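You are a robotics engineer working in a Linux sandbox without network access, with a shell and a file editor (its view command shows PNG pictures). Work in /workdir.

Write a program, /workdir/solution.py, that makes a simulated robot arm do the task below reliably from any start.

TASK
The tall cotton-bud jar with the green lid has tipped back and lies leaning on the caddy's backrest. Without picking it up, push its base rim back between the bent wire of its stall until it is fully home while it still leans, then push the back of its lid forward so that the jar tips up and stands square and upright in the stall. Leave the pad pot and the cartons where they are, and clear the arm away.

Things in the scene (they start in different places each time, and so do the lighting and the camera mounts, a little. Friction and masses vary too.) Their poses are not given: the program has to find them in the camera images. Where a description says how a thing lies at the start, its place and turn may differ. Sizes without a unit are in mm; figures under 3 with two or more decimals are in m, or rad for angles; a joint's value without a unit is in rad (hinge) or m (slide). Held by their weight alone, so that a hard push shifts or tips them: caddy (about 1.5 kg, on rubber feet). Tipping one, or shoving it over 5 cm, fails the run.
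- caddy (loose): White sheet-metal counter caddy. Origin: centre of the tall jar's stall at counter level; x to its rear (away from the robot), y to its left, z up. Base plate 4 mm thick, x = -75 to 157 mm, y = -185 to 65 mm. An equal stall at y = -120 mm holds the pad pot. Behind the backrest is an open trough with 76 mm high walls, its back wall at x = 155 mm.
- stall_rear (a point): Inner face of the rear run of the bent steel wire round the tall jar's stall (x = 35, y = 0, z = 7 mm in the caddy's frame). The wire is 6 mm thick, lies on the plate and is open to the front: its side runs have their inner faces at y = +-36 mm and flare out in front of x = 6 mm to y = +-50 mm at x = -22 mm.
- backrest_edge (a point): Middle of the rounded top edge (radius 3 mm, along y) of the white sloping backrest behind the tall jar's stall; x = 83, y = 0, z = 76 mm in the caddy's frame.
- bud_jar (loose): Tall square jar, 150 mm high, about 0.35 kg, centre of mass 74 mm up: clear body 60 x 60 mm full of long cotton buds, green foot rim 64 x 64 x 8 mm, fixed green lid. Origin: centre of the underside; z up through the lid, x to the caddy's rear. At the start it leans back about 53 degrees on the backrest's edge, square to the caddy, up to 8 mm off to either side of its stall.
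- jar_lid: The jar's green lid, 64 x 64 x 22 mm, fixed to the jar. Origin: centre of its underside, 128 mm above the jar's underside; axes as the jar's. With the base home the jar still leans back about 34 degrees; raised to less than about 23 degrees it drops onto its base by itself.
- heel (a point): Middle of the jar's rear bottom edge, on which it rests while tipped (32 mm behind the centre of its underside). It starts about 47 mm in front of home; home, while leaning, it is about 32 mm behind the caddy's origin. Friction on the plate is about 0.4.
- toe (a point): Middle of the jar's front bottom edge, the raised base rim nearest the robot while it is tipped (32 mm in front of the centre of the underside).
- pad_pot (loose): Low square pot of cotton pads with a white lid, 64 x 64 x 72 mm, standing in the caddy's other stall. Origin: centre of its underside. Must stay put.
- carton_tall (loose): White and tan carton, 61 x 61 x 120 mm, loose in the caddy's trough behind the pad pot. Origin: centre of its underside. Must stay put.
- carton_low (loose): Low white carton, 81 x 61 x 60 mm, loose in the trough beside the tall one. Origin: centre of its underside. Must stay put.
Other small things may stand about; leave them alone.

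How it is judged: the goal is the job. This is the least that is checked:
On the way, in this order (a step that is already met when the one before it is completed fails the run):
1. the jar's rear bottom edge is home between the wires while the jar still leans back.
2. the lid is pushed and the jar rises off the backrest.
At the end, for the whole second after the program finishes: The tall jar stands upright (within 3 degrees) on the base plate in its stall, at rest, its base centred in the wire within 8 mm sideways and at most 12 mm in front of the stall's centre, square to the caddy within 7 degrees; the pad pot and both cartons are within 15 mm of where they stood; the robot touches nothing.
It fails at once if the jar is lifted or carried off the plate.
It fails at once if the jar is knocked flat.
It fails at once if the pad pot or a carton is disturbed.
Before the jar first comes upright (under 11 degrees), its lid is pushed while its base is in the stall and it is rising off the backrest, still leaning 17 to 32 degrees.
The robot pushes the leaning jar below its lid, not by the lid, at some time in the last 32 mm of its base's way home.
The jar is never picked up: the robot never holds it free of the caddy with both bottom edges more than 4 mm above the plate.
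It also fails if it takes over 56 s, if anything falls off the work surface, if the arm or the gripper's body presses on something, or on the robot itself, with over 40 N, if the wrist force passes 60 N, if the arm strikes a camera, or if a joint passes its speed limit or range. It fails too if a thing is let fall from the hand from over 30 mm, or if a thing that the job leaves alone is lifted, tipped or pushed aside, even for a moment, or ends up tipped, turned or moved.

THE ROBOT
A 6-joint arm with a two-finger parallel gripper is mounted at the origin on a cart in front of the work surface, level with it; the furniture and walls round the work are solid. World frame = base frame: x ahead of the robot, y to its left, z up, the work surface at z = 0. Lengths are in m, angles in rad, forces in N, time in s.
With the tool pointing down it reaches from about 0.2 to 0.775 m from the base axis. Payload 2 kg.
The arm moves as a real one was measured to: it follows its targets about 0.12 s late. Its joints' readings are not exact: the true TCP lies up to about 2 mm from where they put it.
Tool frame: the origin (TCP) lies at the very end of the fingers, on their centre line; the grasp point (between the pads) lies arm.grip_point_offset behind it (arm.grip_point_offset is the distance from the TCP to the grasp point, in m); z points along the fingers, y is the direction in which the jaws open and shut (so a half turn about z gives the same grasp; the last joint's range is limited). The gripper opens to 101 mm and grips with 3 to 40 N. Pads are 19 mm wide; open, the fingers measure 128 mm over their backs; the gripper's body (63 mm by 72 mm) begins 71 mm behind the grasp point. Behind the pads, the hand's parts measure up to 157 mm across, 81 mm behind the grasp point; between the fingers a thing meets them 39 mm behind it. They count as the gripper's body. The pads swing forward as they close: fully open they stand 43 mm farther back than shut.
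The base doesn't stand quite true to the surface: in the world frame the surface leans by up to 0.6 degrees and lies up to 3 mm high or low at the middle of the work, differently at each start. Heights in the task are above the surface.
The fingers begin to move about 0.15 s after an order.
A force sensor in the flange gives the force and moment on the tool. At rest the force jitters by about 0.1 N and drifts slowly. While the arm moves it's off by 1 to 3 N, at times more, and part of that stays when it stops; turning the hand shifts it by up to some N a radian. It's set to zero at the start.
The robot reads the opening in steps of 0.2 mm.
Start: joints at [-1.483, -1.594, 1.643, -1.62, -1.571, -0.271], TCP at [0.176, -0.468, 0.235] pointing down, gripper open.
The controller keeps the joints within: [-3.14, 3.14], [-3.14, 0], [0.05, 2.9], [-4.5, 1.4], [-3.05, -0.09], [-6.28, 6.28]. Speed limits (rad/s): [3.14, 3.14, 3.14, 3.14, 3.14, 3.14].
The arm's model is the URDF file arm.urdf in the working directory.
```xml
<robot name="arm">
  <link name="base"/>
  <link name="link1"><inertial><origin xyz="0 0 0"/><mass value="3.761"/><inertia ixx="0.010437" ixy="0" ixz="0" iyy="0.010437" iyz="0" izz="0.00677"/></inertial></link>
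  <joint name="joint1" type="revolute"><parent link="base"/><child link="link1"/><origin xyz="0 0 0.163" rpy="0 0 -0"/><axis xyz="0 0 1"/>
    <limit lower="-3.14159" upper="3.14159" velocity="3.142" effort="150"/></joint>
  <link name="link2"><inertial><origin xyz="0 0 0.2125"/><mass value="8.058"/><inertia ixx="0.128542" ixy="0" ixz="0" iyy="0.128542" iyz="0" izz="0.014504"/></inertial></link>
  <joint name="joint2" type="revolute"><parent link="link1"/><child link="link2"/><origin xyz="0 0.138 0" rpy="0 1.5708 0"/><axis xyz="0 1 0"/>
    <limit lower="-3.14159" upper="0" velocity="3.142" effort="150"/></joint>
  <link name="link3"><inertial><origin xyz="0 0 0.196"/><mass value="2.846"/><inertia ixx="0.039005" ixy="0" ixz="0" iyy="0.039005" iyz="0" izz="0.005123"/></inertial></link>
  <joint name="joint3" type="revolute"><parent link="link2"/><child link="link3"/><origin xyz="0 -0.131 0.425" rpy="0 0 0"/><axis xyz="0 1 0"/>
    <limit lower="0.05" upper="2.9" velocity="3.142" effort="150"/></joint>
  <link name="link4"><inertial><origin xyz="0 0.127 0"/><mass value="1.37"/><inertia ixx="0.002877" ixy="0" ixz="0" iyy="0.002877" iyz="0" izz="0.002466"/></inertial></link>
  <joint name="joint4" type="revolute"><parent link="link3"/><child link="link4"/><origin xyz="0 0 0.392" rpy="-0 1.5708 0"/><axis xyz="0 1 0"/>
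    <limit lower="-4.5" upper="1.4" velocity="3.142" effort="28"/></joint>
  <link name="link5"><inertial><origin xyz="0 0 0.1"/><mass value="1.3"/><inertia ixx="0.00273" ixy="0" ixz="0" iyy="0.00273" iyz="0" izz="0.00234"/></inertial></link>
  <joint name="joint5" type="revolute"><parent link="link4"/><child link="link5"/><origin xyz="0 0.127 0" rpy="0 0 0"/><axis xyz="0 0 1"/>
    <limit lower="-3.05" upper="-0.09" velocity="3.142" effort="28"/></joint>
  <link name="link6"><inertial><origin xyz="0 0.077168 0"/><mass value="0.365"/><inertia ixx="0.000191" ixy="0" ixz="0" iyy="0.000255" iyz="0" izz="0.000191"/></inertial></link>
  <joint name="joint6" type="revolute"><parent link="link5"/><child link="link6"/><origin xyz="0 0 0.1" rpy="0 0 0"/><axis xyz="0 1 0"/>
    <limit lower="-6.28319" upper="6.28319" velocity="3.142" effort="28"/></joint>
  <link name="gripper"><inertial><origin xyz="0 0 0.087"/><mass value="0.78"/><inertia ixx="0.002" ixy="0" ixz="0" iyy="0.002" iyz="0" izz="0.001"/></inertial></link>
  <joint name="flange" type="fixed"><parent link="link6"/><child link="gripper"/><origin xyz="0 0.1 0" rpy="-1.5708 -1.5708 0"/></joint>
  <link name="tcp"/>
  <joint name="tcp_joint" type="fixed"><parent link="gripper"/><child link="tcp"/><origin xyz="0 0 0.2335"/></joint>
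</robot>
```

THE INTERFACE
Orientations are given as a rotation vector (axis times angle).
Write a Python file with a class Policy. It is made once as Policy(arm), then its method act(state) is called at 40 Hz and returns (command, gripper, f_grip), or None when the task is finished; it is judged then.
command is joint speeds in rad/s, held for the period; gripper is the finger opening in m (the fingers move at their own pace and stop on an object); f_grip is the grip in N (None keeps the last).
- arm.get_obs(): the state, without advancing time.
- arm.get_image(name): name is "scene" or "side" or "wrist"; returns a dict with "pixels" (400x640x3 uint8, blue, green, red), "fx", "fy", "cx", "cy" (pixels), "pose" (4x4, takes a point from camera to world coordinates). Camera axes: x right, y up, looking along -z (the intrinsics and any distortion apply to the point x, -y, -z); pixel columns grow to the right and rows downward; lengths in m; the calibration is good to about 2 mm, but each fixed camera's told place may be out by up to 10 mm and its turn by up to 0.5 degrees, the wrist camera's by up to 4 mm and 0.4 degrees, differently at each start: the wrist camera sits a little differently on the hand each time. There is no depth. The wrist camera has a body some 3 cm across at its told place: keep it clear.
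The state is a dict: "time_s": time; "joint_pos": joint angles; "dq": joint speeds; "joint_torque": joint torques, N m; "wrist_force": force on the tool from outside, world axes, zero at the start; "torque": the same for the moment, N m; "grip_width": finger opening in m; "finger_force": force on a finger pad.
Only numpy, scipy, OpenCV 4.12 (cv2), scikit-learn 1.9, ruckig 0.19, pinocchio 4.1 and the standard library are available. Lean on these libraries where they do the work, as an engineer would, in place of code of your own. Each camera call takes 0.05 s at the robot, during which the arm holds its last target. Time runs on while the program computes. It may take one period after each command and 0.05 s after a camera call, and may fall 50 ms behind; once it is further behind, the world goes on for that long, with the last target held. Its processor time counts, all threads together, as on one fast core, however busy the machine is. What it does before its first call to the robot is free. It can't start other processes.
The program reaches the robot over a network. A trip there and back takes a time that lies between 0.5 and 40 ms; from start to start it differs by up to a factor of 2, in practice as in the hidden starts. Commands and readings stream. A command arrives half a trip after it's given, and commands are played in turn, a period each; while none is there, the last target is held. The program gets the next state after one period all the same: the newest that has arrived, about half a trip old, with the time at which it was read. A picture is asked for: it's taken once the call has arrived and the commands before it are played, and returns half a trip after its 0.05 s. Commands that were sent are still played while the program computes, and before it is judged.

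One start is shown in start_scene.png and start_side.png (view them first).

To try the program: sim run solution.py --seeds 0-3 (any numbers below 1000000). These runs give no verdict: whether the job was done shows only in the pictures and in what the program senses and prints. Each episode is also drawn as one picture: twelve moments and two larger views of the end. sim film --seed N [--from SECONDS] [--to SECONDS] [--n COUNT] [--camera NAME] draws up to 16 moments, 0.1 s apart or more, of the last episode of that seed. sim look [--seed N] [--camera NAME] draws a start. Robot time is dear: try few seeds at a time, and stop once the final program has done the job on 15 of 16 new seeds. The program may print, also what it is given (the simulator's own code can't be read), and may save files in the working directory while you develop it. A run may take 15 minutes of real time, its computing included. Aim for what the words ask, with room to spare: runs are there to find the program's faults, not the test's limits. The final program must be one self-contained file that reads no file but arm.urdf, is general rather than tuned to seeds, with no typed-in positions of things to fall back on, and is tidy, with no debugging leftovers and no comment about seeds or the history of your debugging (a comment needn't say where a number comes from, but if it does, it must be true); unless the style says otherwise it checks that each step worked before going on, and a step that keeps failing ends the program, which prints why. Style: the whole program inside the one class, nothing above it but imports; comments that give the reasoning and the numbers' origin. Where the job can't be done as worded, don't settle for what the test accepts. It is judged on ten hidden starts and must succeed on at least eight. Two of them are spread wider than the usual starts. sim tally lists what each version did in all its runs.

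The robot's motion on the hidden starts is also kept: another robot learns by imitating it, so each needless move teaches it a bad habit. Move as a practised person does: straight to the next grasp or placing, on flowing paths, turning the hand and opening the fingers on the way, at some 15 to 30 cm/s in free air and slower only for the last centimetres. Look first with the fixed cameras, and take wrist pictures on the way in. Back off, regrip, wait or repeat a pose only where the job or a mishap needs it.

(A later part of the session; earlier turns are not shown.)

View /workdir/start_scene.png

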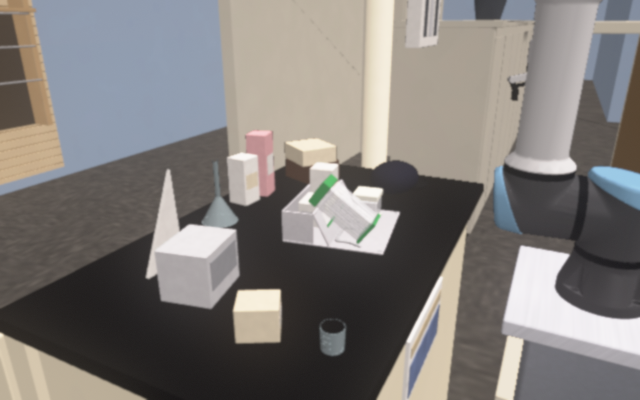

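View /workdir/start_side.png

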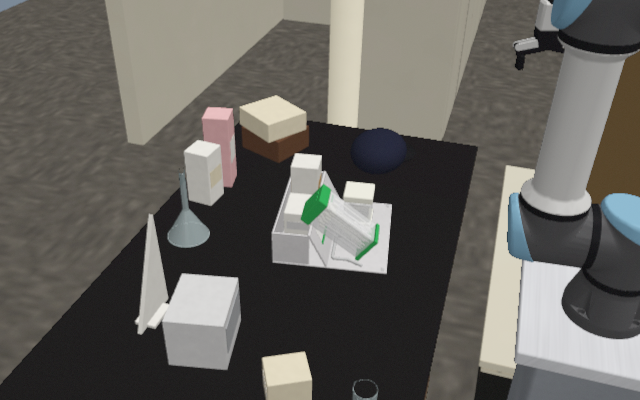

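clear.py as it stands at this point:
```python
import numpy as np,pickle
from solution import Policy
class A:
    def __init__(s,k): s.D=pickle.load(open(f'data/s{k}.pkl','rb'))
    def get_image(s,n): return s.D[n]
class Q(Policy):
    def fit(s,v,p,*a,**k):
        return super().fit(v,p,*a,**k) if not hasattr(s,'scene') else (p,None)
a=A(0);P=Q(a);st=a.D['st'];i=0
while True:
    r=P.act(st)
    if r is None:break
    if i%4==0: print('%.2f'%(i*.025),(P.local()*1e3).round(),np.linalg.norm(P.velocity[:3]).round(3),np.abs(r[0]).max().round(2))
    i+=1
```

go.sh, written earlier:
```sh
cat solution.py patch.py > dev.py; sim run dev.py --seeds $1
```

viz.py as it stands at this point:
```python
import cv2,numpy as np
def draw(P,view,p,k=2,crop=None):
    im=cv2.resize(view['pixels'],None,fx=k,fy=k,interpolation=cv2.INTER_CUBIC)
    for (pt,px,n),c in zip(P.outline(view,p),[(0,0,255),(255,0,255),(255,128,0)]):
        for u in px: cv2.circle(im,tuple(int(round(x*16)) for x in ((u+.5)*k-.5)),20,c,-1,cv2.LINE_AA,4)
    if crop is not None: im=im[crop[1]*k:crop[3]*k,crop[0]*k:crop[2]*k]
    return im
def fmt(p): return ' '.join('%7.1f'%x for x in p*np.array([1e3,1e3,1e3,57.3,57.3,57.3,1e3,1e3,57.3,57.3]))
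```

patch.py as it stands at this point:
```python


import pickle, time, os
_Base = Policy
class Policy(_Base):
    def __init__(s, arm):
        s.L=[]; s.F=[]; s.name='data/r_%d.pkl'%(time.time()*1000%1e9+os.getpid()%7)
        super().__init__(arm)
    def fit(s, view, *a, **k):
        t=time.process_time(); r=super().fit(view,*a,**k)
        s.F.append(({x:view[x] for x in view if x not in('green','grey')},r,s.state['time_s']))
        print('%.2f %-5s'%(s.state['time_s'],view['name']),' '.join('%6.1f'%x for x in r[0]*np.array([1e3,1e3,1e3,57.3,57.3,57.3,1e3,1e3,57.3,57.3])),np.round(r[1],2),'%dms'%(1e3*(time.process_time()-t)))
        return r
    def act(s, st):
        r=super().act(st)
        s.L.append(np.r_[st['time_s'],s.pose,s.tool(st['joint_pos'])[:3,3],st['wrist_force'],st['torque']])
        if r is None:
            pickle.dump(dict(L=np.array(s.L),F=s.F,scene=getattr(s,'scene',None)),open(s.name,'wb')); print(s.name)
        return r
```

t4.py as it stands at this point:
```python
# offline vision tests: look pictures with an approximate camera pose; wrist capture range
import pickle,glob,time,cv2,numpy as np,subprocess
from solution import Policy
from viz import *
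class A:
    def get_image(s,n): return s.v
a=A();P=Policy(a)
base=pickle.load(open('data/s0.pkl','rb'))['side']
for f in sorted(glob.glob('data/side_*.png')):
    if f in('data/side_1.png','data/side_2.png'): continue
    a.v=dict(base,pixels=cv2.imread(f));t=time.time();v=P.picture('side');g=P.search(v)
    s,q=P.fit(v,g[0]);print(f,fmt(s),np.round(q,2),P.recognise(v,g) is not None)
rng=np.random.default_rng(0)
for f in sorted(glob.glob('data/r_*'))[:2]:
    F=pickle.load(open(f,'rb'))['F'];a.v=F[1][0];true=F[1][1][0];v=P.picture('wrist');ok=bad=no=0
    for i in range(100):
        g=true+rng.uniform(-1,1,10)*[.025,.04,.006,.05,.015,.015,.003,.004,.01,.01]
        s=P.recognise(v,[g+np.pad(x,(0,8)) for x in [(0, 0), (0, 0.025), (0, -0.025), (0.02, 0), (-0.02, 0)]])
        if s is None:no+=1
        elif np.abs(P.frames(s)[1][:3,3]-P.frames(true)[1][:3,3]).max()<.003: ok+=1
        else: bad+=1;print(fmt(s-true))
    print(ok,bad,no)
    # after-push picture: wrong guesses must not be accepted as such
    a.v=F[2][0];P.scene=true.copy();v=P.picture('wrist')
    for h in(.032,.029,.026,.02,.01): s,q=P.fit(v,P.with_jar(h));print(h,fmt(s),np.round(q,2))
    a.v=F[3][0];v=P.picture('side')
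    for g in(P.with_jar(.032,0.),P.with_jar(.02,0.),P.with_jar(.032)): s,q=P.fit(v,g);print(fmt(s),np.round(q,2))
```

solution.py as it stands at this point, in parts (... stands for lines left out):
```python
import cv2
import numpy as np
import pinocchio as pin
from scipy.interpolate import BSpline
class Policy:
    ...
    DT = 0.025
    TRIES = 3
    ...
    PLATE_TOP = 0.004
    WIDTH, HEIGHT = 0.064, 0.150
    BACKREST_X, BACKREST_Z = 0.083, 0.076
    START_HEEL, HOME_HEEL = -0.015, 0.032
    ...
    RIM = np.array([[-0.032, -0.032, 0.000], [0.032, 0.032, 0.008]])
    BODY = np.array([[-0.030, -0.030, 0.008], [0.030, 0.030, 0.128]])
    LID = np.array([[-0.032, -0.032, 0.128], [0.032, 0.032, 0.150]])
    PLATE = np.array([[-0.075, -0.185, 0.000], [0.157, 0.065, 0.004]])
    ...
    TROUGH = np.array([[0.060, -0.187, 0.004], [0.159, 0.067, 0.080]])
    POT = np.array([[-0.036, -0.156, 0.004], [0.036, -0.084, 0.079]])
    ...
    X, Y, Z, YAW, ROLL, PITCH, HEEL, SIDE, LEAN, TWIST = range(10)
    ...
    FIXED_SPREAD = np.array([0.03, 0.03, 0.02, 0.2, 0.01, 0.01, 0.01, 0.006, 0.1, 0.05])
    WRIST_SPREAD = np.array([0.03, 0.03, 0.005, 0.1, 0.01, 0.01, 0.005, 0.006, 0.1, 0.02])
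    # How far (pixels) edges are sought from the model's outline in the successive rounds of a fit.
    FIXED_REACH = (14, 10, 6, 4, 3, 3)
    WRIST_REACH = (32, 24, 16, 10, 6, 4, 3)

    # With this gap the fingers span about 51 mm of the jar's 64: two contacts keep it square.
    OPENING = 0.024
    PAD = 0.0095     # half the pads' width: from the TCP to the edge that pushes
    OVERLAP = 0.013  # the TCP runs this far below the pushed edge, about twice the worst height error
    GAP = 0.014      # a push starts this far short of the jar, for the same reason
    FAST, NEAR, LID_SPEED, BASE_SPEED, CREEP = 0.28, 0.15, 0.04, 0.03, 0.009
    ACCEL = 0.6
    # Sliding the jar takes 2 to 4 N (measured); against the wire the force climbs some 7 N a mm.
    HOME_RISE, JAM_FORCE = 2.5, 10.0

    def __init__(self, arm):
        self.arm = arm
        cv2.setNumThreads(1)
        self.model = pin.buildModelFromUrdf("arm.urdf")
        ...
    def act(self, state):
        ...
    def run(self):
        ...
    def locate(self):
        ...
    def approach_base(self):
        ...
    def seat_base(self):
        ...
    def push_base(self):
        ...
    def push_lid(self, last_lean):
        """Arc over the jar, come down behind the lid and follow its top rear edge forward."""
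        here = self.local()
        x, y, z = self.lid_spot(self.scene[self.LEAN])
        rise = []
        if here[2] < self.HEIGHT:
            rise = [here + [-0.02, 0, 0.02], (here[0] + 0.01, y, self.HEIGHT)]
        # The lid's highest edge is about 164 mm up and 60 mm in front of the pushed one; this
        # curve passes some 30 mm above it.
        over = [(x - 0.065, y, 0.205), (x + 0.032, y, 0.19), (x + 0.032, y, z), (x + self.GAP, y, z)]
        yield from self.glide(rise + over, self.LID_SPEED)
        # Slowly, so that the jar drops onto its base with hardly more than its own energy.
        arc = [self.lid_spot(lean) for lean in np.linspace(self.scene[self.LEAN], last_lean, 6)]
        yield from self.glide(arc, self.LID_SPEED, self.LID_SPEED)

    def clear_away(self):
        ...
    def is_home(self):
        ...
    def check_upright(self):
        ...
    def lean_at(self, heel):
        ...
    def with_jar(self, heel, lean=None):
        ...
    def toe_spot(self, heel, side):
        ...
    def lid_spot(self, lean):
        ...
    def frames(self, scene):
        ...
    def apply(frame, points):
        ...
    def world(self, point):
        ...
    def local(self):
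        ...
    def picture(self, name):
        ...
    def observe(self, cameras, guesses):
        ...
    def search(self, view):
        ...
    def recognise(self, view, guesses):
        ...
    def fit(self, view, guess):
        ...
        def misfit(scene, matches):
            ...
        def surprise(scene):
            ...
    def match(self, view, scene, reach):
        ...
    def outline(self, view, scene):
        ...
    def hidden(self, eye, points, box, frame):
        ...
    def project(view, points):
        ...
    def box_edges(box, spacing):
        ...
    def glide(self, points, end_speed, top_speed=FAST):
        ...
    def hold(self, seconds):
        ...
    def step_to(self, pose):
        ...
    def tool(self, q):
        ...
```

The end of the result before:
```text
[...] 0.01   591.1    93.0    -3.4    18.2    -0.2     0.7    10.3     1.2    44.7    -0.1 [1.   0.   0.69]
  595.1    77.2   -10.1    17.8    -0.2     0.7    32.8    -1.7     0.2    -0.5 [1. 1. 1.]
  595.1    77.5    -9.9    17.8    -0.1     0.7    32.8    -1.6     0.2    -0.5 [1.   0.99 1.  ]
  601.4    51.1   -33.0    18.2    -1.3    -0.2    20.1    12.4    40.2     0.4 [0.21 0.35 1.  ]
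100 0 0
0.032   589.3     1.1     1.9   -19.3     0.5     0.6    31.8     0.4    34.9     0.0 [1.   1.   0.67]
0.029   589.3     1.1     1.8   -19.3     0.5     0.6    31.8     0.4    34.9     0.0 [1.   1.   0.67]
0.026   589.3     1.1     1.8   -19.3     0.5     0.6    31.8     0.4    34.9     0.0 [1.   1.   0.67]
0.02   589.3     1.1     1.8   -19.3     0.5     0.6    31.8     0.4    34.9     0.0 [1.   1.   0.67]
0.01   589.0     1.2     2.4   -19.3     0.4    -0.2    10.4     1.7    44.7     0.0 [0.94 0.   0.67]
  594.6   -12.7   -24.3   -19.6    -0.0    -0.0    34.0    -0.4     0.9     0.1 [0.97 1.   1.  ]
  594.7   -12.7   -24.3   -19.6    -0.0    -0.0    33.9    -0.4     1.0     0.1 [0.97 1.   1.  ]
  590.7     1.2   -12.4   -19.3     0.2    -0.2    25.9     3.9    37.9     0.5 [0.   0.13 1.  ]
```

```bash
cd /workdir; sh go.sh 100-103; python3 plot.py $(ls -tr data/r_* | tail -4)
```

View /workdir/p.png

View /workdir/m.png

```text
seed 100: ran (11.46 s)
  peaks (forces smoothed over 0.04 s; joint_speed as a share of its limit): {'wrist_N': 12.63, 'joint_speed': 0.28}
  printed:
    0.00 side   548.7  -32.5  -13.4  -18.1   -0.4    0.3  -13.9    1.7   53.0   -0.2 [1. 1. 1.] 11ms
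    2.45 wrist  540.1  -20.3   -0.8  -18.4   -1.1    0.2  -13.2    0.1   52.7    0.0 [0. 1. 1.] 7ms
    5.31 wrist  538.5  -20.4   -2.6  -18.5   -0.5    0.8   31.8    0.3   34.8   -0.1 [1.   1.   0.65] 11ms
    10.11 side   550.5  -42.2  -21.5  -18.3   -0.6    0.9   35.7   -1.9   -0.3    0.3 [1.   0.99 1.  ] 7ms
    Done: the jar stands upright in its stall.
    data/r_213593469.pkl
seed 101: ran (10.99 s)
  peaks (forces smoothed over 0.04 s; joint_speed as a share of its limit): {'wrist_N': 10.65, 'joint_speed': 0.26}
  printed:
    0.00 side   472.9  -95.2   -7.9    3.8   -0.2    0.4  -14.6    5.9   53.3   -1.1 [1. 1. 1.] 11ms
    2.00 wrist  467.2  -80.3   -3.8    3.9   -0.8    0.3  -14.7    6.3   53.1   -0.1 [0. 1. 1.] 7ms
    4.83 wrist  466.5  -79.8   -4.4    4.1   -0.8    0.2   31.8   -0.1   34.8   -0.0 [1.   1.   0.69] 11ms
    9.63 side   473.8 -103.6  -13.9    3.8   -0.6    0.1   33.5   -3.4   -0.2   -0.4 [0.96 0.97 1.  ] 11ms
    Done: the jar stands upright in its stall.
    data/r_213593463.pkl
seed 102: ran (10.83 s)
  peaks (forces smoothed over 0.04 s; joint_speed as a share of its limit): {'wrist_N': 15.34, 'joint_speed': 0.29}
  printed:
    0.00 side   542.0 -102.4    2.8   -8.1    0.0    0.4  -15.0   -0.7   53.3   -0.4 [1. 1. 1.] 8ms
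    2.10 wrist  541.3  -88.2   -7.7   -8.0   -0.4    0.2  -14.1   -1.1   52.9    0.0 [0. 1. 1.] 11ms
    4.68 wrist  540.6  -87.3   -8.6   -7.9   -0.2    0.6   31.8   -0.5   34.8   -0.1 [1.   1.   0.71] 7ms
    9.48 side   544.3 -117.1   -8.8   -8.1   -0.2    0.7   34.6   -2.5   -0.6    0.5 [1. 1. 1.] 12ms
    Done: the jar stands upright in its stall.
    data/r_213593465.pkl
seed 103: ran (11.29 s)
  peaks (forces smoothed over 0.04 s; joint_speed as a share of its limit): {'wrist_N': 10.3, 'joint_speed': 0.31}
  printed:
    0.00 side   606.5  -76.1  -11.5   14.5    0.3    0.6  -14.6   -7.1   53.3   -1.6 [1. 1. 1.] 9ms
    2.25 wrist  607.7  -77.1   -3.3   14.3   -0.0    0.5  -14.8   -6.0   53.1   -0.0 [0. 1. 1.] 12ms
    5.13 wrist  606.9  -76.0   -4.5   14.4   -0.4    0.4   31.8   -1.7   34.7   -0.1 [1.   1.   0.65] 11ms
    9.93 side   607.3  -80.3  -14.5   14.6    0.1    0.4   33.1   -4.9   -0.1   -0.3 [1.   0.98 1.  ] 7ms
    Done: the jar stands upright in its stall.
    data/r_213593465.pkl
seed 100 drawn, picture: /workdir/pics/film_10_100.png
seed 101 drawn, picture: /workdir/pics/film_10_101.png
seed 102 drawn, picture: /workdir/pics/film_10_102.png
seed 103 drawn, picture: /workdir/pics/film_10_103.png
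4 run
Traceback (most recent call last):
  File "/workdir/plot.py", line 26, in <module>
    pics.append(np.hstack(([draw(P,v,r[0],1) for v,r,t in F[1:]]+[np.zeros((400,640,3),np.uint8)]*3)[:3]))
                            ~~~~^^^^^^^^^^^^
  File "/workdir/viz.py", line 4, in draw
    for (pt,px,n),c in zip(P.outline(view,p),[(0,0,255),(255,0,255),(255,128,0)]):
                           ~~~~~~~~~^^^^^^^^
  File "/workdir/solution.py", line 377, in outline
    eye, size = view["pose"][:3, 3], np.array(view["grey"].shape[::-1])
                                              ~~~~^^^^^^^^
KeyError: 'grey'
```

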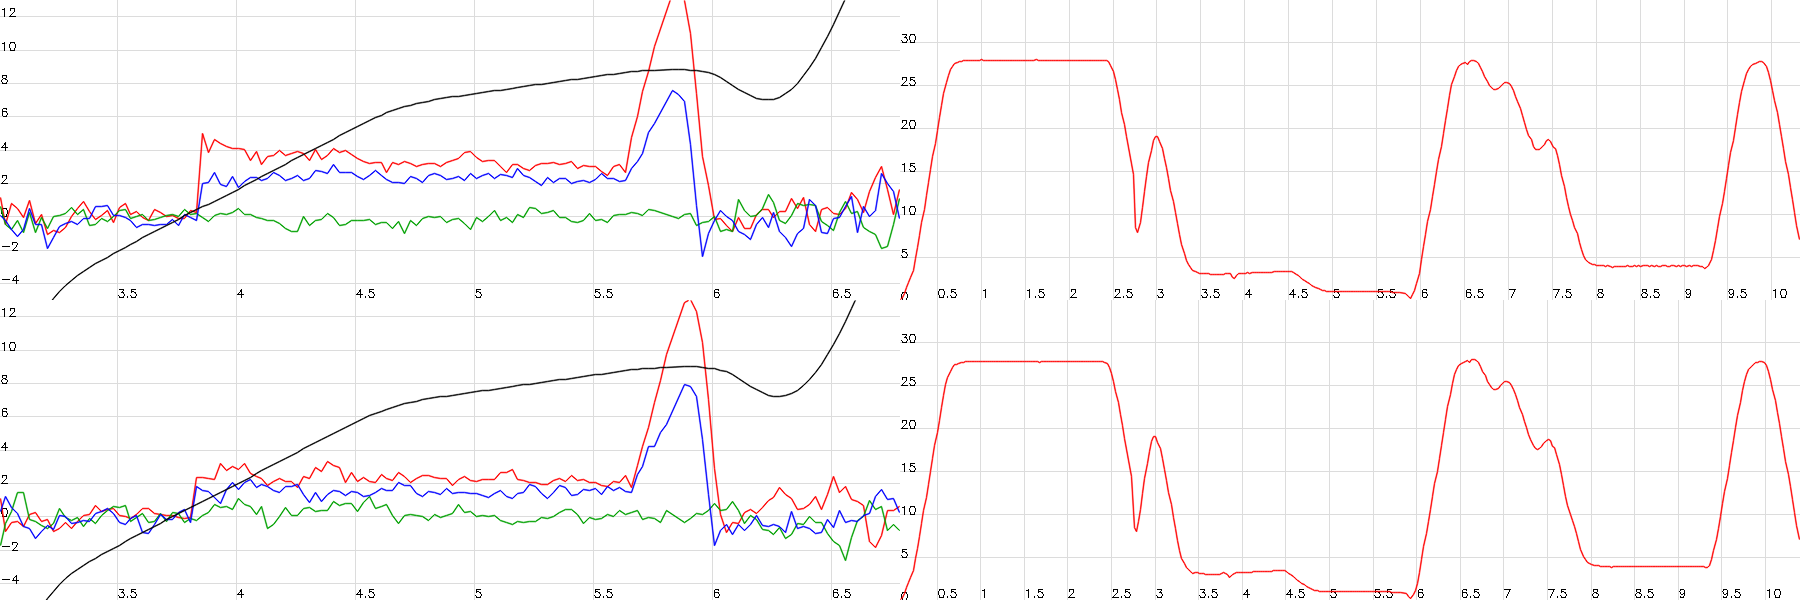

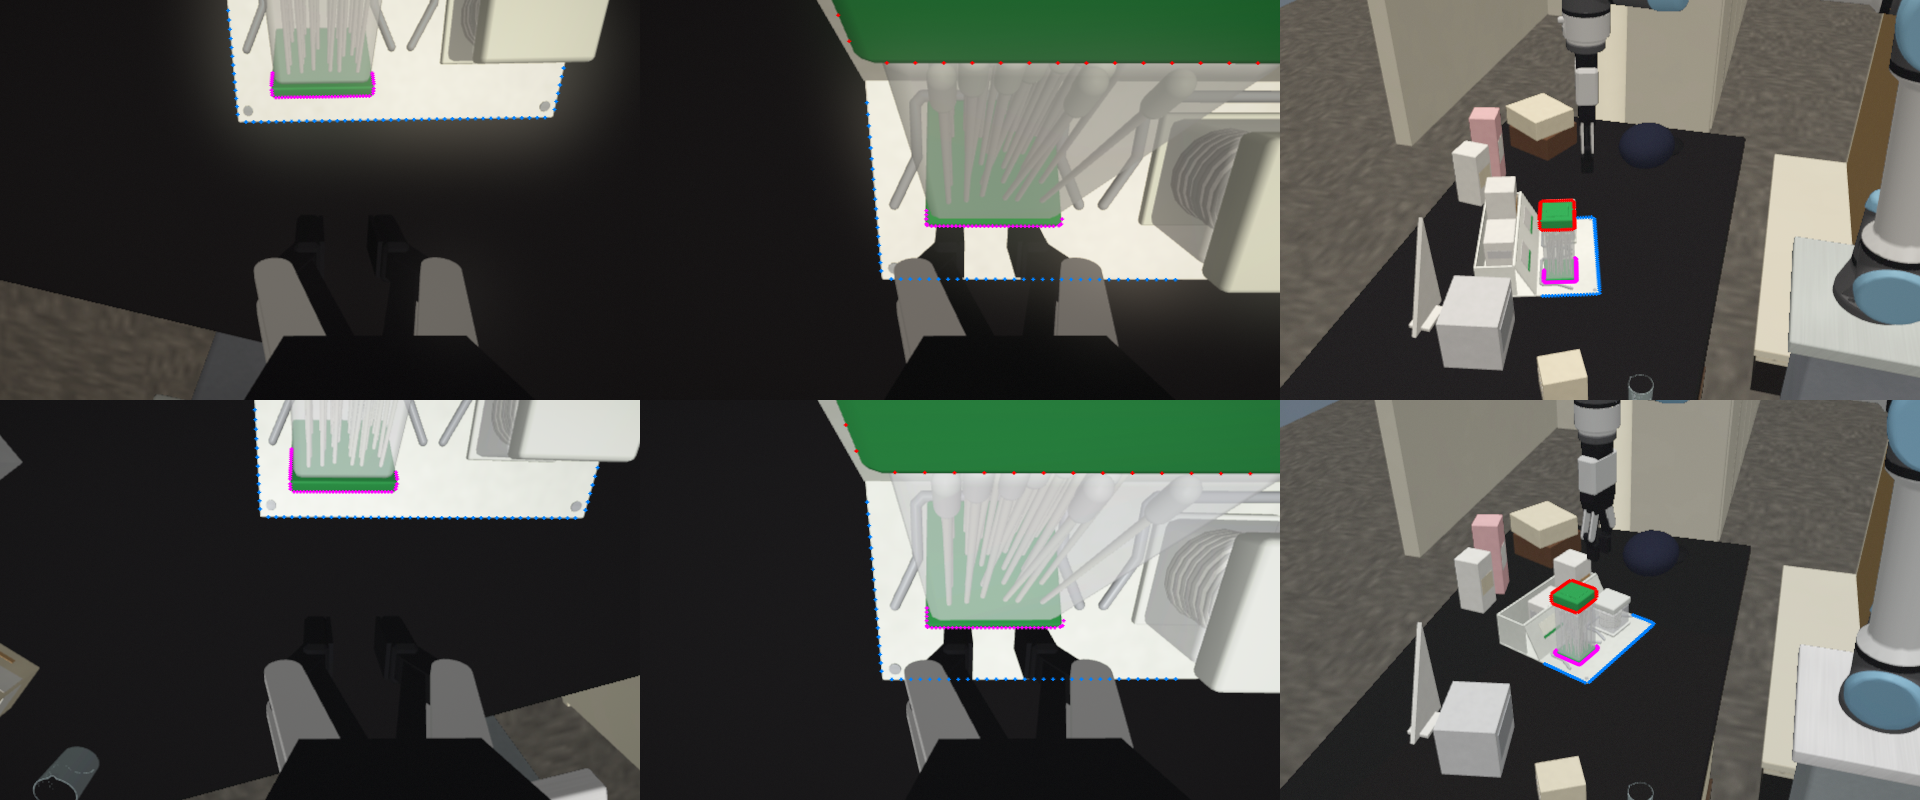

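```bash
cd /workdir; sed -i "s/^    im=cv2.resize/    view=dict(view,grey=view['pixels'][...,1]);im=cv2.resize/" viz.py
sed -i "s|s.name='data/r_%d.pkl'%(time.time()\*1000%1e9+os.getpid()%7)|s.name='data/r_%s.pkl'%os.urandom(4).hex()|" patch.py; grep name= patch.py
python3 plot.py $(ls -tr data/r_* | tail -3)
```

View /workdir/p.png

View /workdir/m.png

View /workdir/pics/film_10_102.png

```text
        s.L=[]; s.F=[]; s.name='data/r_%s.pkl'%os.urandom(4).hex()
```

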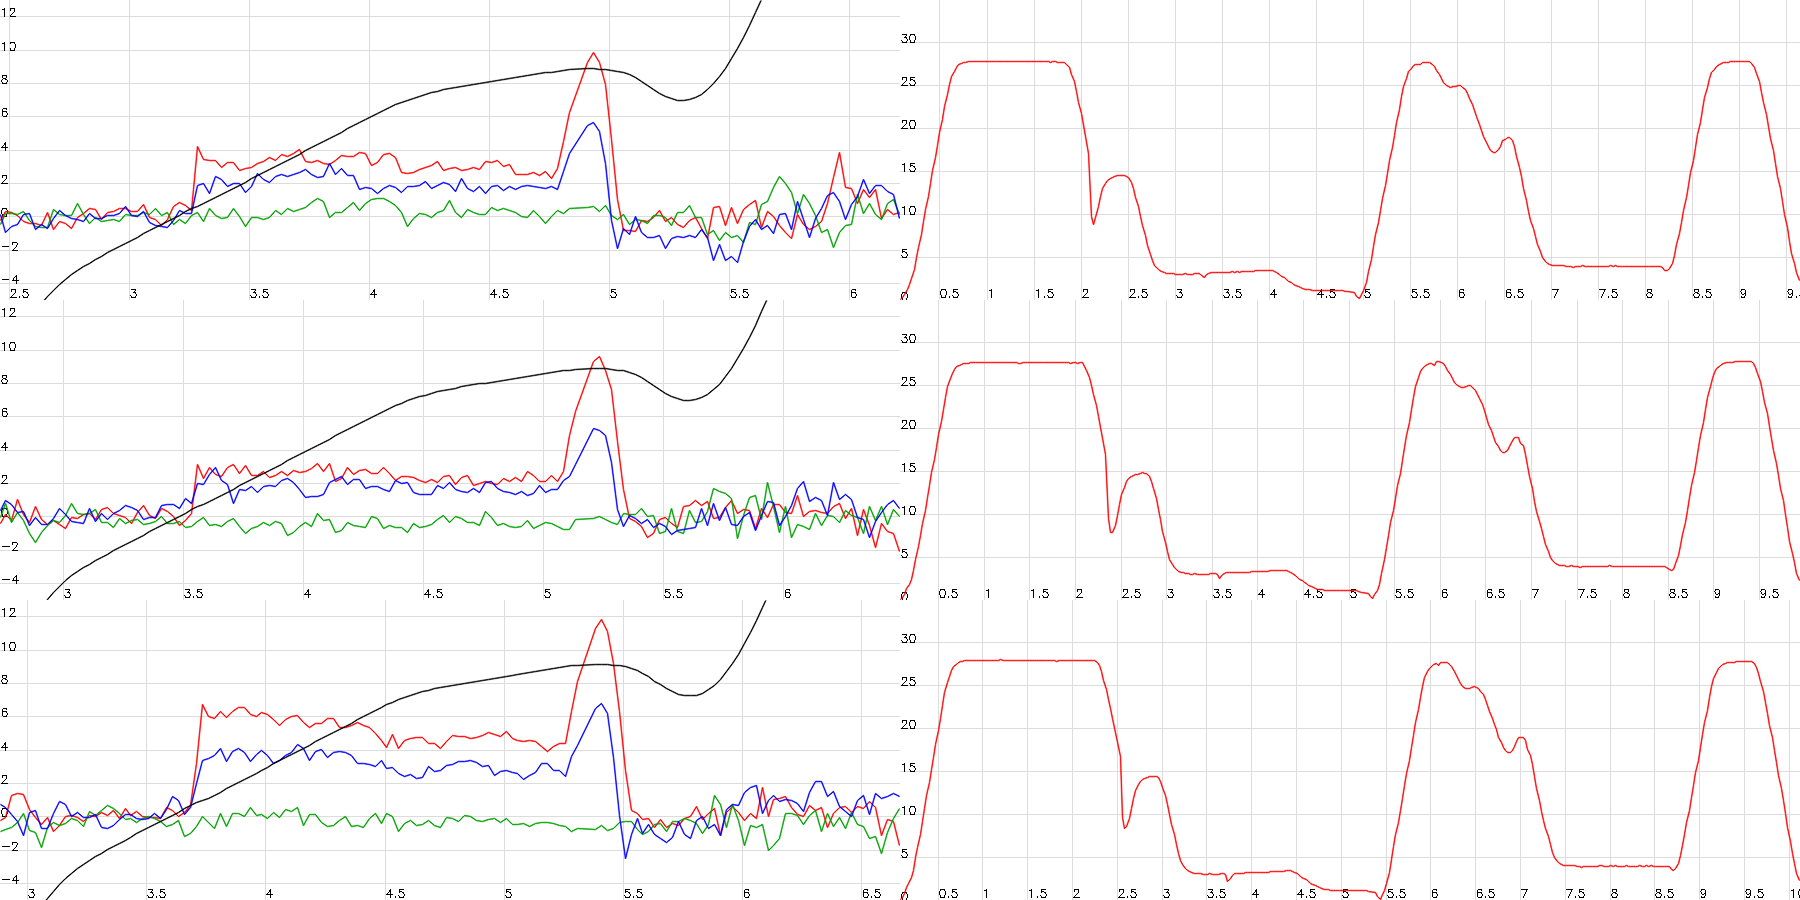

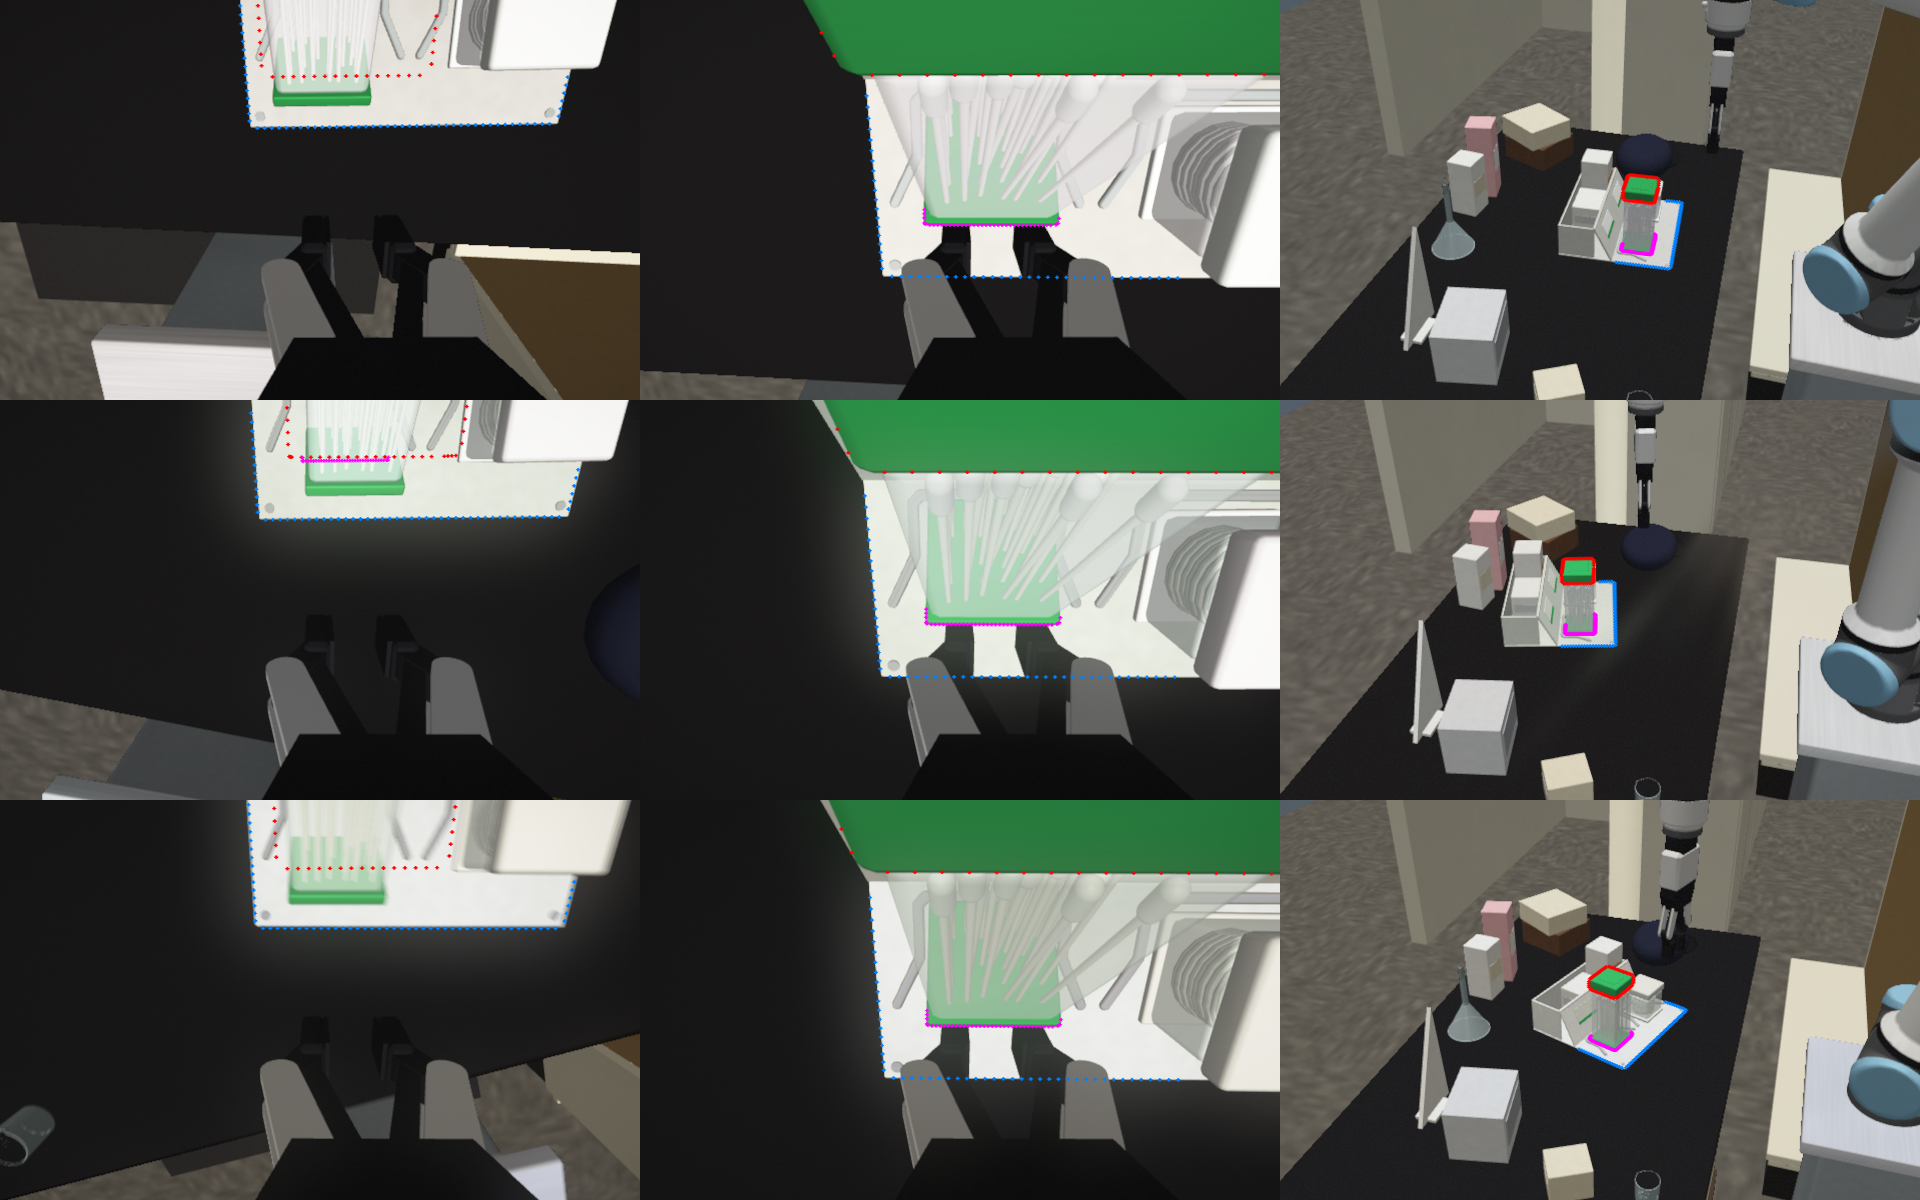

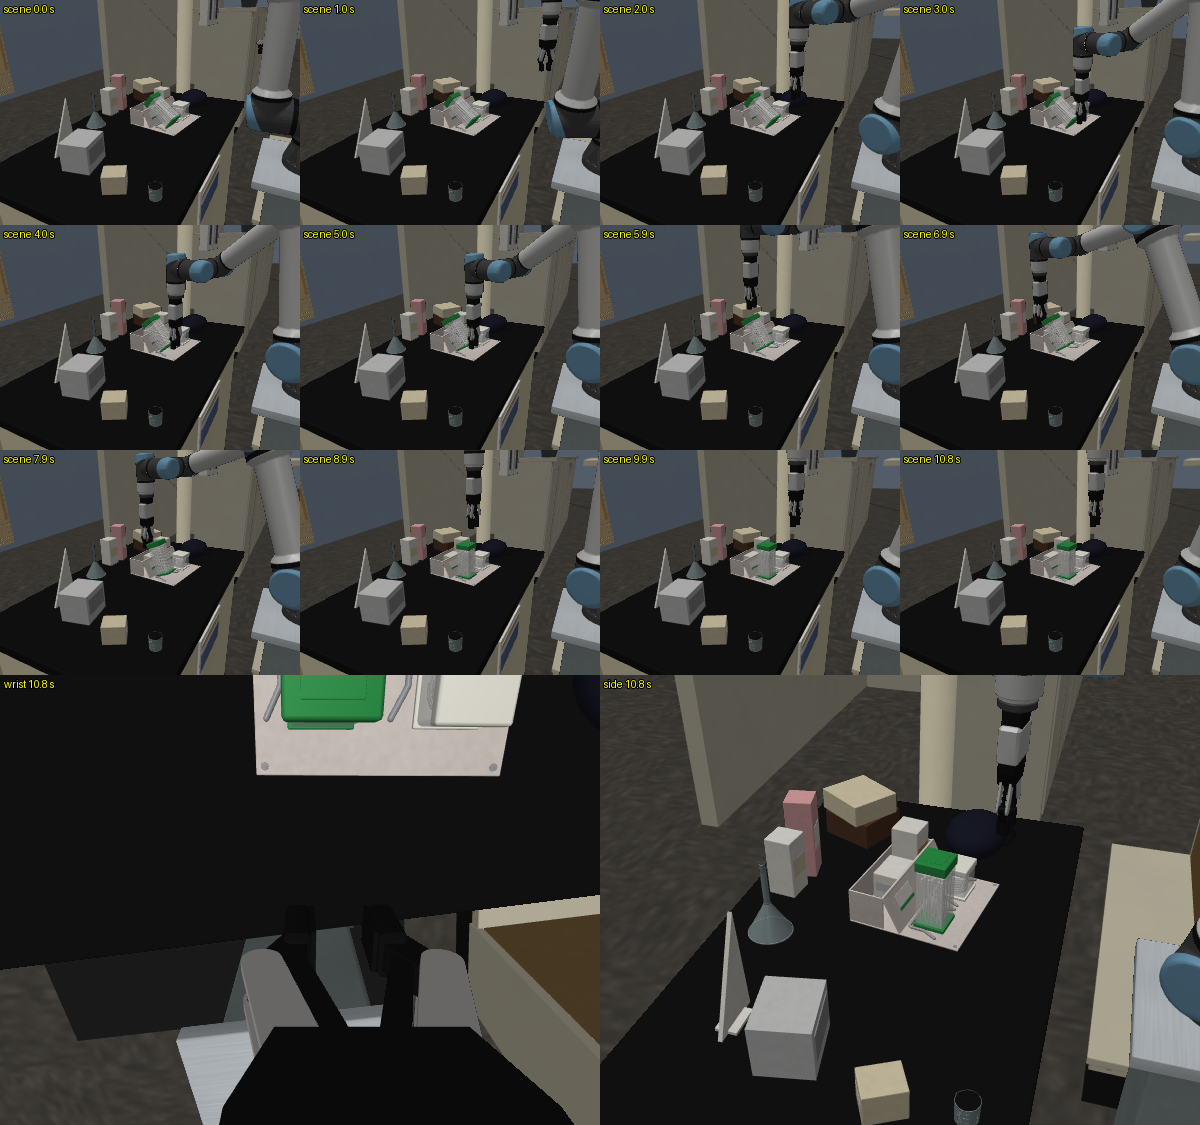

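```bash
cd /workdir; python3 - <<'E'
s=open('solution.py').read()
s=s.replace("takes 2 to 4 N (measured)","takes 2 to 7 N (measured)").replace("2.5, 10.0","2.5, 14.0")
s=s.replace("""    OVERLAP = 0.013  # the TCP runs this far below the pushed edge, about twice the worst height error
    GAP = 0.014      # a push starts this far short of the jar, for the same reason
""","""    # The wrist camera's mount (4 mm) and the joints (2 mm) err by up to 6 mm; these allow twice that.
    OVERLAP = 0.013  # the TCP runs this far below the pushed edge
    GAP = 0.014      # a push starts this far short of the jar
""")
open('solution.py','w').write(s)
p=open('patch.py').read().replace(",r,s.state['time_s']))",",(r[0].copy(),r[1]),s.state['time_s']))");open('patch.py','w').write(p)
E
cat solution.py patch.py > fault.py; cat >> fault.py <<'E'
_B2=Policy
class Policy(_B2):
    nb=0;nl=0
    def push_base(s):
        s.nb+=1; s.JAM_FORCE=_B2.JAM_FORCE
        g=super().push_base()
        try:
            while True:
                if s.nb==1 and s.local()[0]>-.043: s.JAM_FORCE=-100
                yield next(g)
        except StopIteration as e: return e.value
    def push_lid(s,a):
        s.nl+=1
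        if s.nl==1: s.OVERLAP=-.05
        yield from super().push_lid(a)
        s.OVERLAP=_B2.OVERLAP
E
sim run fault.py --seeds 104
```

```text
seed 104: ran (17.17 s)
  peaks (forces smoothed over 0.04 s; joint_speed as a share of its limit): {'wrist_N': 11.37, 'joint_speed': 0.35}
  printed:
    0.00 side   608.2  -77.2   -5.6  -15.2   -0.3    0.4  -13.6    3.5   52.9    0.1 [1. 1. 1.] 7ms
    2.40 wrist  613.6  -67.4   -2.1  -15.0   -0.7    0.4  -14.0    3.1   52.9   -0.1 [0. 1. 1.] 7ms
    4.18 wrist  612.7  -66.7   -2.2  -14.8   -0.4    0.3    6.5    1.7   46.2    0.1 [0.   1.   0.83] 11ms
    6.41 wrist  612.7  -66.4   -2.6  -14.8   -0.3    0.8   31.7    0.2   34.9   -0.1 [1.   1.   0.67] 12ms
    10.96 side   606.4  -69.4    0.7  -15.2   -0.2    0.3   78.4  -11.3  -12.0    3.2 [0.16 0.37 1.  ] 7ms
    10.96 side   607.1  -73.5   -2.7  -15.2   -0.3    0.7   31.0   -9.2    2.6    0.1 [0.07 0.1  1.  ] 7ms
    10.96 side   606.5  -69.8   -0.1  -15.3   -0.1    1.0   32.1    0.3   34.8   -0.8 [1. 1. 1.] 11ms
    15.81 side   610.4  -87.7  -14.0  -15.3   -0.5    0.9   35.3   -1.7    0.1    0.2 [1. 1. 1.] 7ms
    Done: the jar stands upright in its stall.
    data/r_3bef5fa5.pkl
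seed 104 drawn, picture: /workdir/pics/film_11_104.png
1 run
```

```bash
cd /workdir; sed -i 's/164 mm up and 60 mm in front/164 mm up and 53 mm in front/' solution.py
cat > clear.py <<'E'
import numpy as np,pickle
from solution import Policy
st=pickle.load(open('data/s0.pkl','rb'))['st']
for x,y,yaw in [(.55,0,0),(.40,.18,.55),(.40,-.18,-.55),(.40,.18,-.55),(.66,.18,.55),(.66,-.18,.55),(.66,.18,-.55),(.68,0,0)]:
    class Q(Policy):
        def locate(s): s.scene=np.array([x,y,0,yaw,0,0,-.015,0,s.lean_at(-.015),0])
        def picture(s,n): return None
        def recognise(s,v,g): return g[0].copy()
        def push_base(s):
            s.PB=1;r=yield from super().push_base();return r
    P=Q(None);err=v=0;Qs=[];top=1;T=[]
    while (r:=P.act(st)) is not None:
        err=max(err,np.linalg.norm(P.tool(P.q)[:3,3]-P.pose[:3]));v=max(v,abs(r[0]).max());Qs.append(P.q);l=P.local();T.append(l)
    T=np.array(T);Qs=np.array(Qs);k=np.argmax(T[:,0])
    c=np.hypot(np.maximum(abs(T[:k,0]-.064)-.0095,0),T[:k,2]-.164).min()
    print((x,y,yaw),'ik %.1fmm vmax %.2f'%(err*1e3,v),'elbow',Qs[:,2].min().round(2),Qs[:,2].max().round(2),'over lid %.0fmm'%(c*1e3),'xmax',T[k].round(3))
E
python3 clear.py | grep -v Done; sim run solution.py --seeds 200-207
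```

```text
(0.55, 0, 0) ik 0.0mm vmax 0.91 elbow 1.2 2.11 over lid 24mm xmax [0.155 0.    0.135]
(0.4, 0.18, 0.55) ik 0.0mm vmax 1.04 elbow 1.57 2.36 over lid 24mm xmax [0.155 0.    0.135]
(0.4, -0.18, -0.55) ik 0.0mm vmax 0.84 elbow 1.57 2.36 over lid 24mm xmax [ 0.155 -0.     0.135]
(0.4, 0.18, -0.55) ik 0.0mm vmax 1.24 elbow 1.65 2.26 over lid 24mm xmax [ 0.155 -0.     0.135]
(0.66, 0.18, 0.55) ik 0.0mm vmax 1.34 elbow 0.51 1.88 over lid 24mm xmax [0.155 0.    0.135]
(0.66, -0.18, 0.55) ik 0.0mm vmax 0.95 elbow 0.75 1.66 over lid 24mm xmax [0.155 0.    0.135]
(0.66, 0.18, -0.55) ik 0.0mm vmax 0.95 elbow 0.75 1.95 over lid 24mm xmax [ 0.155 -0.     0.135]
(0.68, 0, 0) ik 0.0mm vmax 1.37 elbow 0.5 1.83 over lid 24mm xmax [0.155 0.    0.135]
seed 200: ran (11.43 s)
  peaks (forces smoothed over 0.04 s; joint_speed as a share of its limit): {'wrist_N': 13.18, 'joint_speed': 0.29}
  printed:
    Done: the jar stands upright in its stall.
seed 201: ran (11.28 s)
  peaks (forces smoothed over 0.04 s; joint_speed as a share of its limit): {'wrist_N': 12.28, 'joint_speed': 0.27}
  printed:
    Done: the jar stands upright in its stall.
seed 202: ran (11.57 s)
  peaks (forces smoothed over 0.04 s; joint_speed as a share of its limit): {'wrist_N': 11.55, 'joint_speed': 0.29}
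  printed:
    Done: the jar stands upright in its stall.
seed 203: ran (11.57 s)
  peaks (forces smoothed over 0.04 s; joint_speed as a share of its limit): {'wrist_N': 10.77, 'joint_speed': 0.32}
  printed:
    Done: the jar stands upright in its stall.
seed 204: ran (11.78 s)
  peaks (forces smoothed over 0.04 s; joint_speed as a share of its limit): {'wrist_N': 13.66, 'joint_speed': 0.3}
  printed:
    Done: the jar stands upright in its stall.
seed 205: ran (10.83 s)
  peaks (forces smoothed over 0.04 s; joint_speed as a share of its limit): {'wrist_N': 16.31, 'joint_speed': 0.31}
  printed:
    Done: the jar stands upright in its stall.
seed 206: ran (10.77 s)
  peaks (forces smoothed over 0.04 s; joint_speed as a share of its limit): {'wrist_N': 15.32, 'joint_speed': 0.28}
  printed:
    Done: the jar stands upright in its stall.
seed 207: ran (10.83 s)
  peaks (forces smoothed over 0.04 s; joint_speed as a share of its limit): {'wrist_N': 14.52, 'joint_speed': 0.28}
  printed:
    Done: the jar stands upright in its stall.
seed 200 drawn, picture: /workdir/pics/film_19_200.png
seed 201 drawn, picture: /workdir/pics/film_19_201.png
seed 202 drawn, picture: /workdir/pics/film_19_202.png
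seed 203 drawn, picture: /workdir/pics/film_19_203.png
seed 204 drawn, picture: /workdir/pics/film_19_204.png
seed 205 drawn, picture: /workdir/pics/film_19_205.png
seed 206 drawn, picture: /workdir/pics/film_19_206.png
seed 207 drawn, picture: /workdir/pics/film_19_207.png
8 run
```

```bash
cd /workdir; sed -i 's/curve passes some 30 mm above it/curve clears it by some 24 mm/' solution.py; sim run solution.py --seeds 208-215 | grep -v -e drawn -e printed
python3 - <<'E'
import cv2,glob,numpy as np
T=[]
for s in range(200,216):
    i=cv2.imread(glob.glob(f'pics/film_*_{s}.png')[0])
    w=cv2.resize(i[675:815,200:560],(300,117)); sd=i[790:1030,730:1030]
    t=np.vstack([w,sd]);cv2.putText(t,str(s),(3,135),0,.6,(0,255,255),2);T.append(t)
T+=[T[0]*0]*2
cv2.imwrite('m.png',np.vstack([np.hstack(T[k*6:k*6+6]) for k in range(3)]))
E
sim tally
```

View /workdir/m.png

```text
seed 208: ran (11.39 s)
  peaks (forces smoothed over 0.04 s; joint_speed as a share of its limit): {'wrist_N': 17.93, 'joint_speed': 0.33}
    Done: the jar stands upright in its stall.
seed 209: ran (11.71 s)
  peaks (forces smoothed over 0.04 s; joint_speed as a share of its limit): {'wrist_N': 12.6, 'joint_speed': 0.28}
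    Done: the jar stands upright in its stall.
seed 210: ran (11.56 s)
  peaks (forces smoothed over 0.04 s; joint_speed as a share of its limit): {'wrist_N': 11.11, 'joint_speed': 0.29}
    Done: the jar stands upright in its stall.
seed 211: ran (10.82 s)
  peaks (forces smoothed over 0.04 s; joint_speed as a share of its limit): {'wrist_N': 14.05, 'joint_speed': 0.28}
    Done: the jar stands upright in its stall.
seed 212: ran (11.22 s)
  peaks (forces smoothed over 0.04 s; joint_speed as a share of its limit): {'wrist_N': 11.55, 'joint_speed': 0.27}
    Done: the jar stands upright in its stall.
seed 213: ran (11.61 s)
  peaks (forces smoothed over 0.04 s; joint_speed as a share of its limit): {'wrist_N': 12.78, 'joint_speed': 0.3}
    Done: the jar stands upright in its stall.
seed 214: ran (11.12 s)
  peaks (forces smoothed over 0.04 s; joint_speed as a share of its limit): {'wrist_N': 14.69, 'joint_speed': 0.29}
    Done: the jar stands upright in its stall.
seed 215: ran (10.89 s)
  peaks (forces smoothed over 0.04 s; joint_speed as a share of its limit): {'wrist_N': 11.0, 'joint_speed': 0.26}
    Done: the jar stands upright in its stall.
8 run
version 1, cap.py: 2 runs, on seeds 0-1; peak wrist force 0 N, highest fall 0 mm, largest shift of a thing to be left alone 0 mm
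version 2, c1.py: 2 runs, on seeds 0-1; peak wrist force 2 N, highest fall 0 mm, largest shift of a thing to be left alone 0 mm
version 3, dev.py: 2 runs, on seeds 0-1; peak wrist force 15 N, highest fall 0 mm, largest shift of a thing to be left alone 0 mm
version 4, dev.py: 4 runs, on seeds 100-103; peak wrist force 15 N, highest fall 1 mm, largest shift of a thing to be left alone 0 mm
version 5, fault.py: 1 runs, on seeds 104; peak wrist force 11 N, highest fall 0 mm, largest shift of a thing to be left alone 0 mm
version 6, solution.py: 8 runs, on seeds 200-207; peak wrist force 16 N, highest fall 1 mm, largest shift of a thing to be left alone 0 mm
version 7, solution.py as it stands: 8 runs, on seeds 208-215; peak wrist force 18 N, highest fall 1 mm, largest shift of a thing to be left alone 0 mm
```

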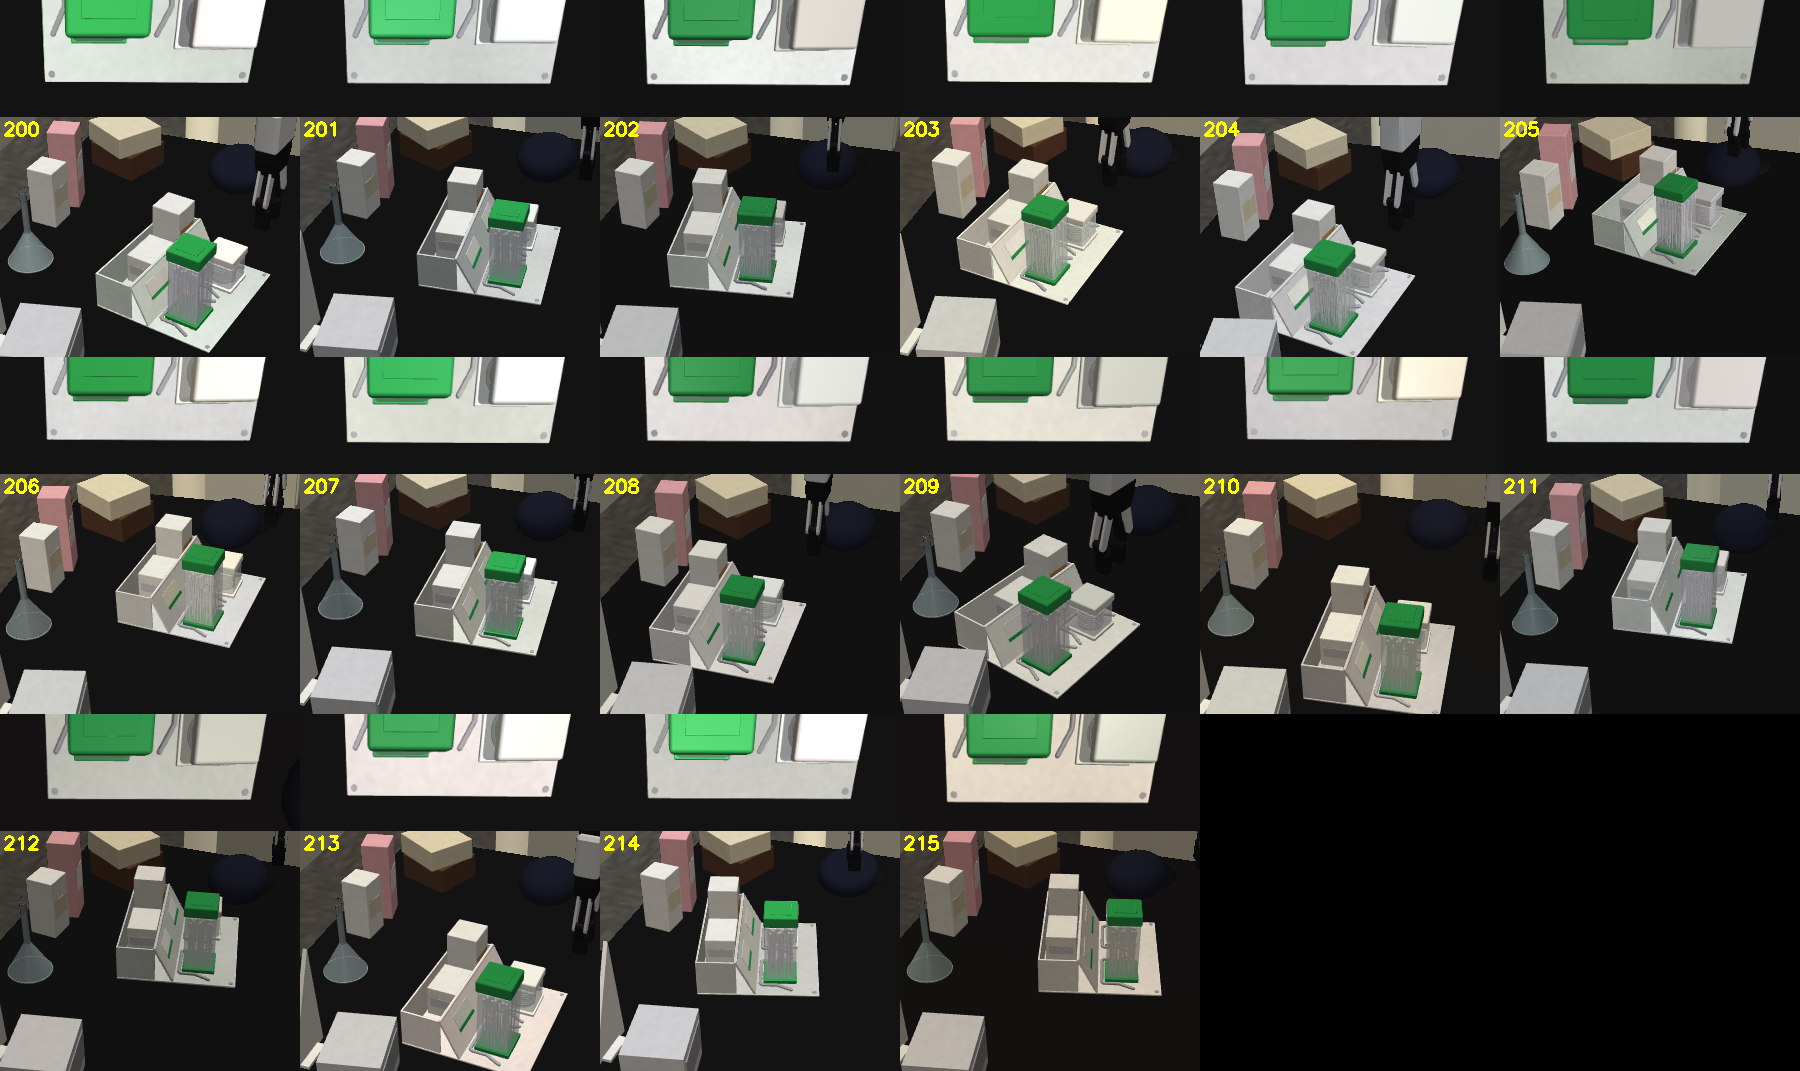

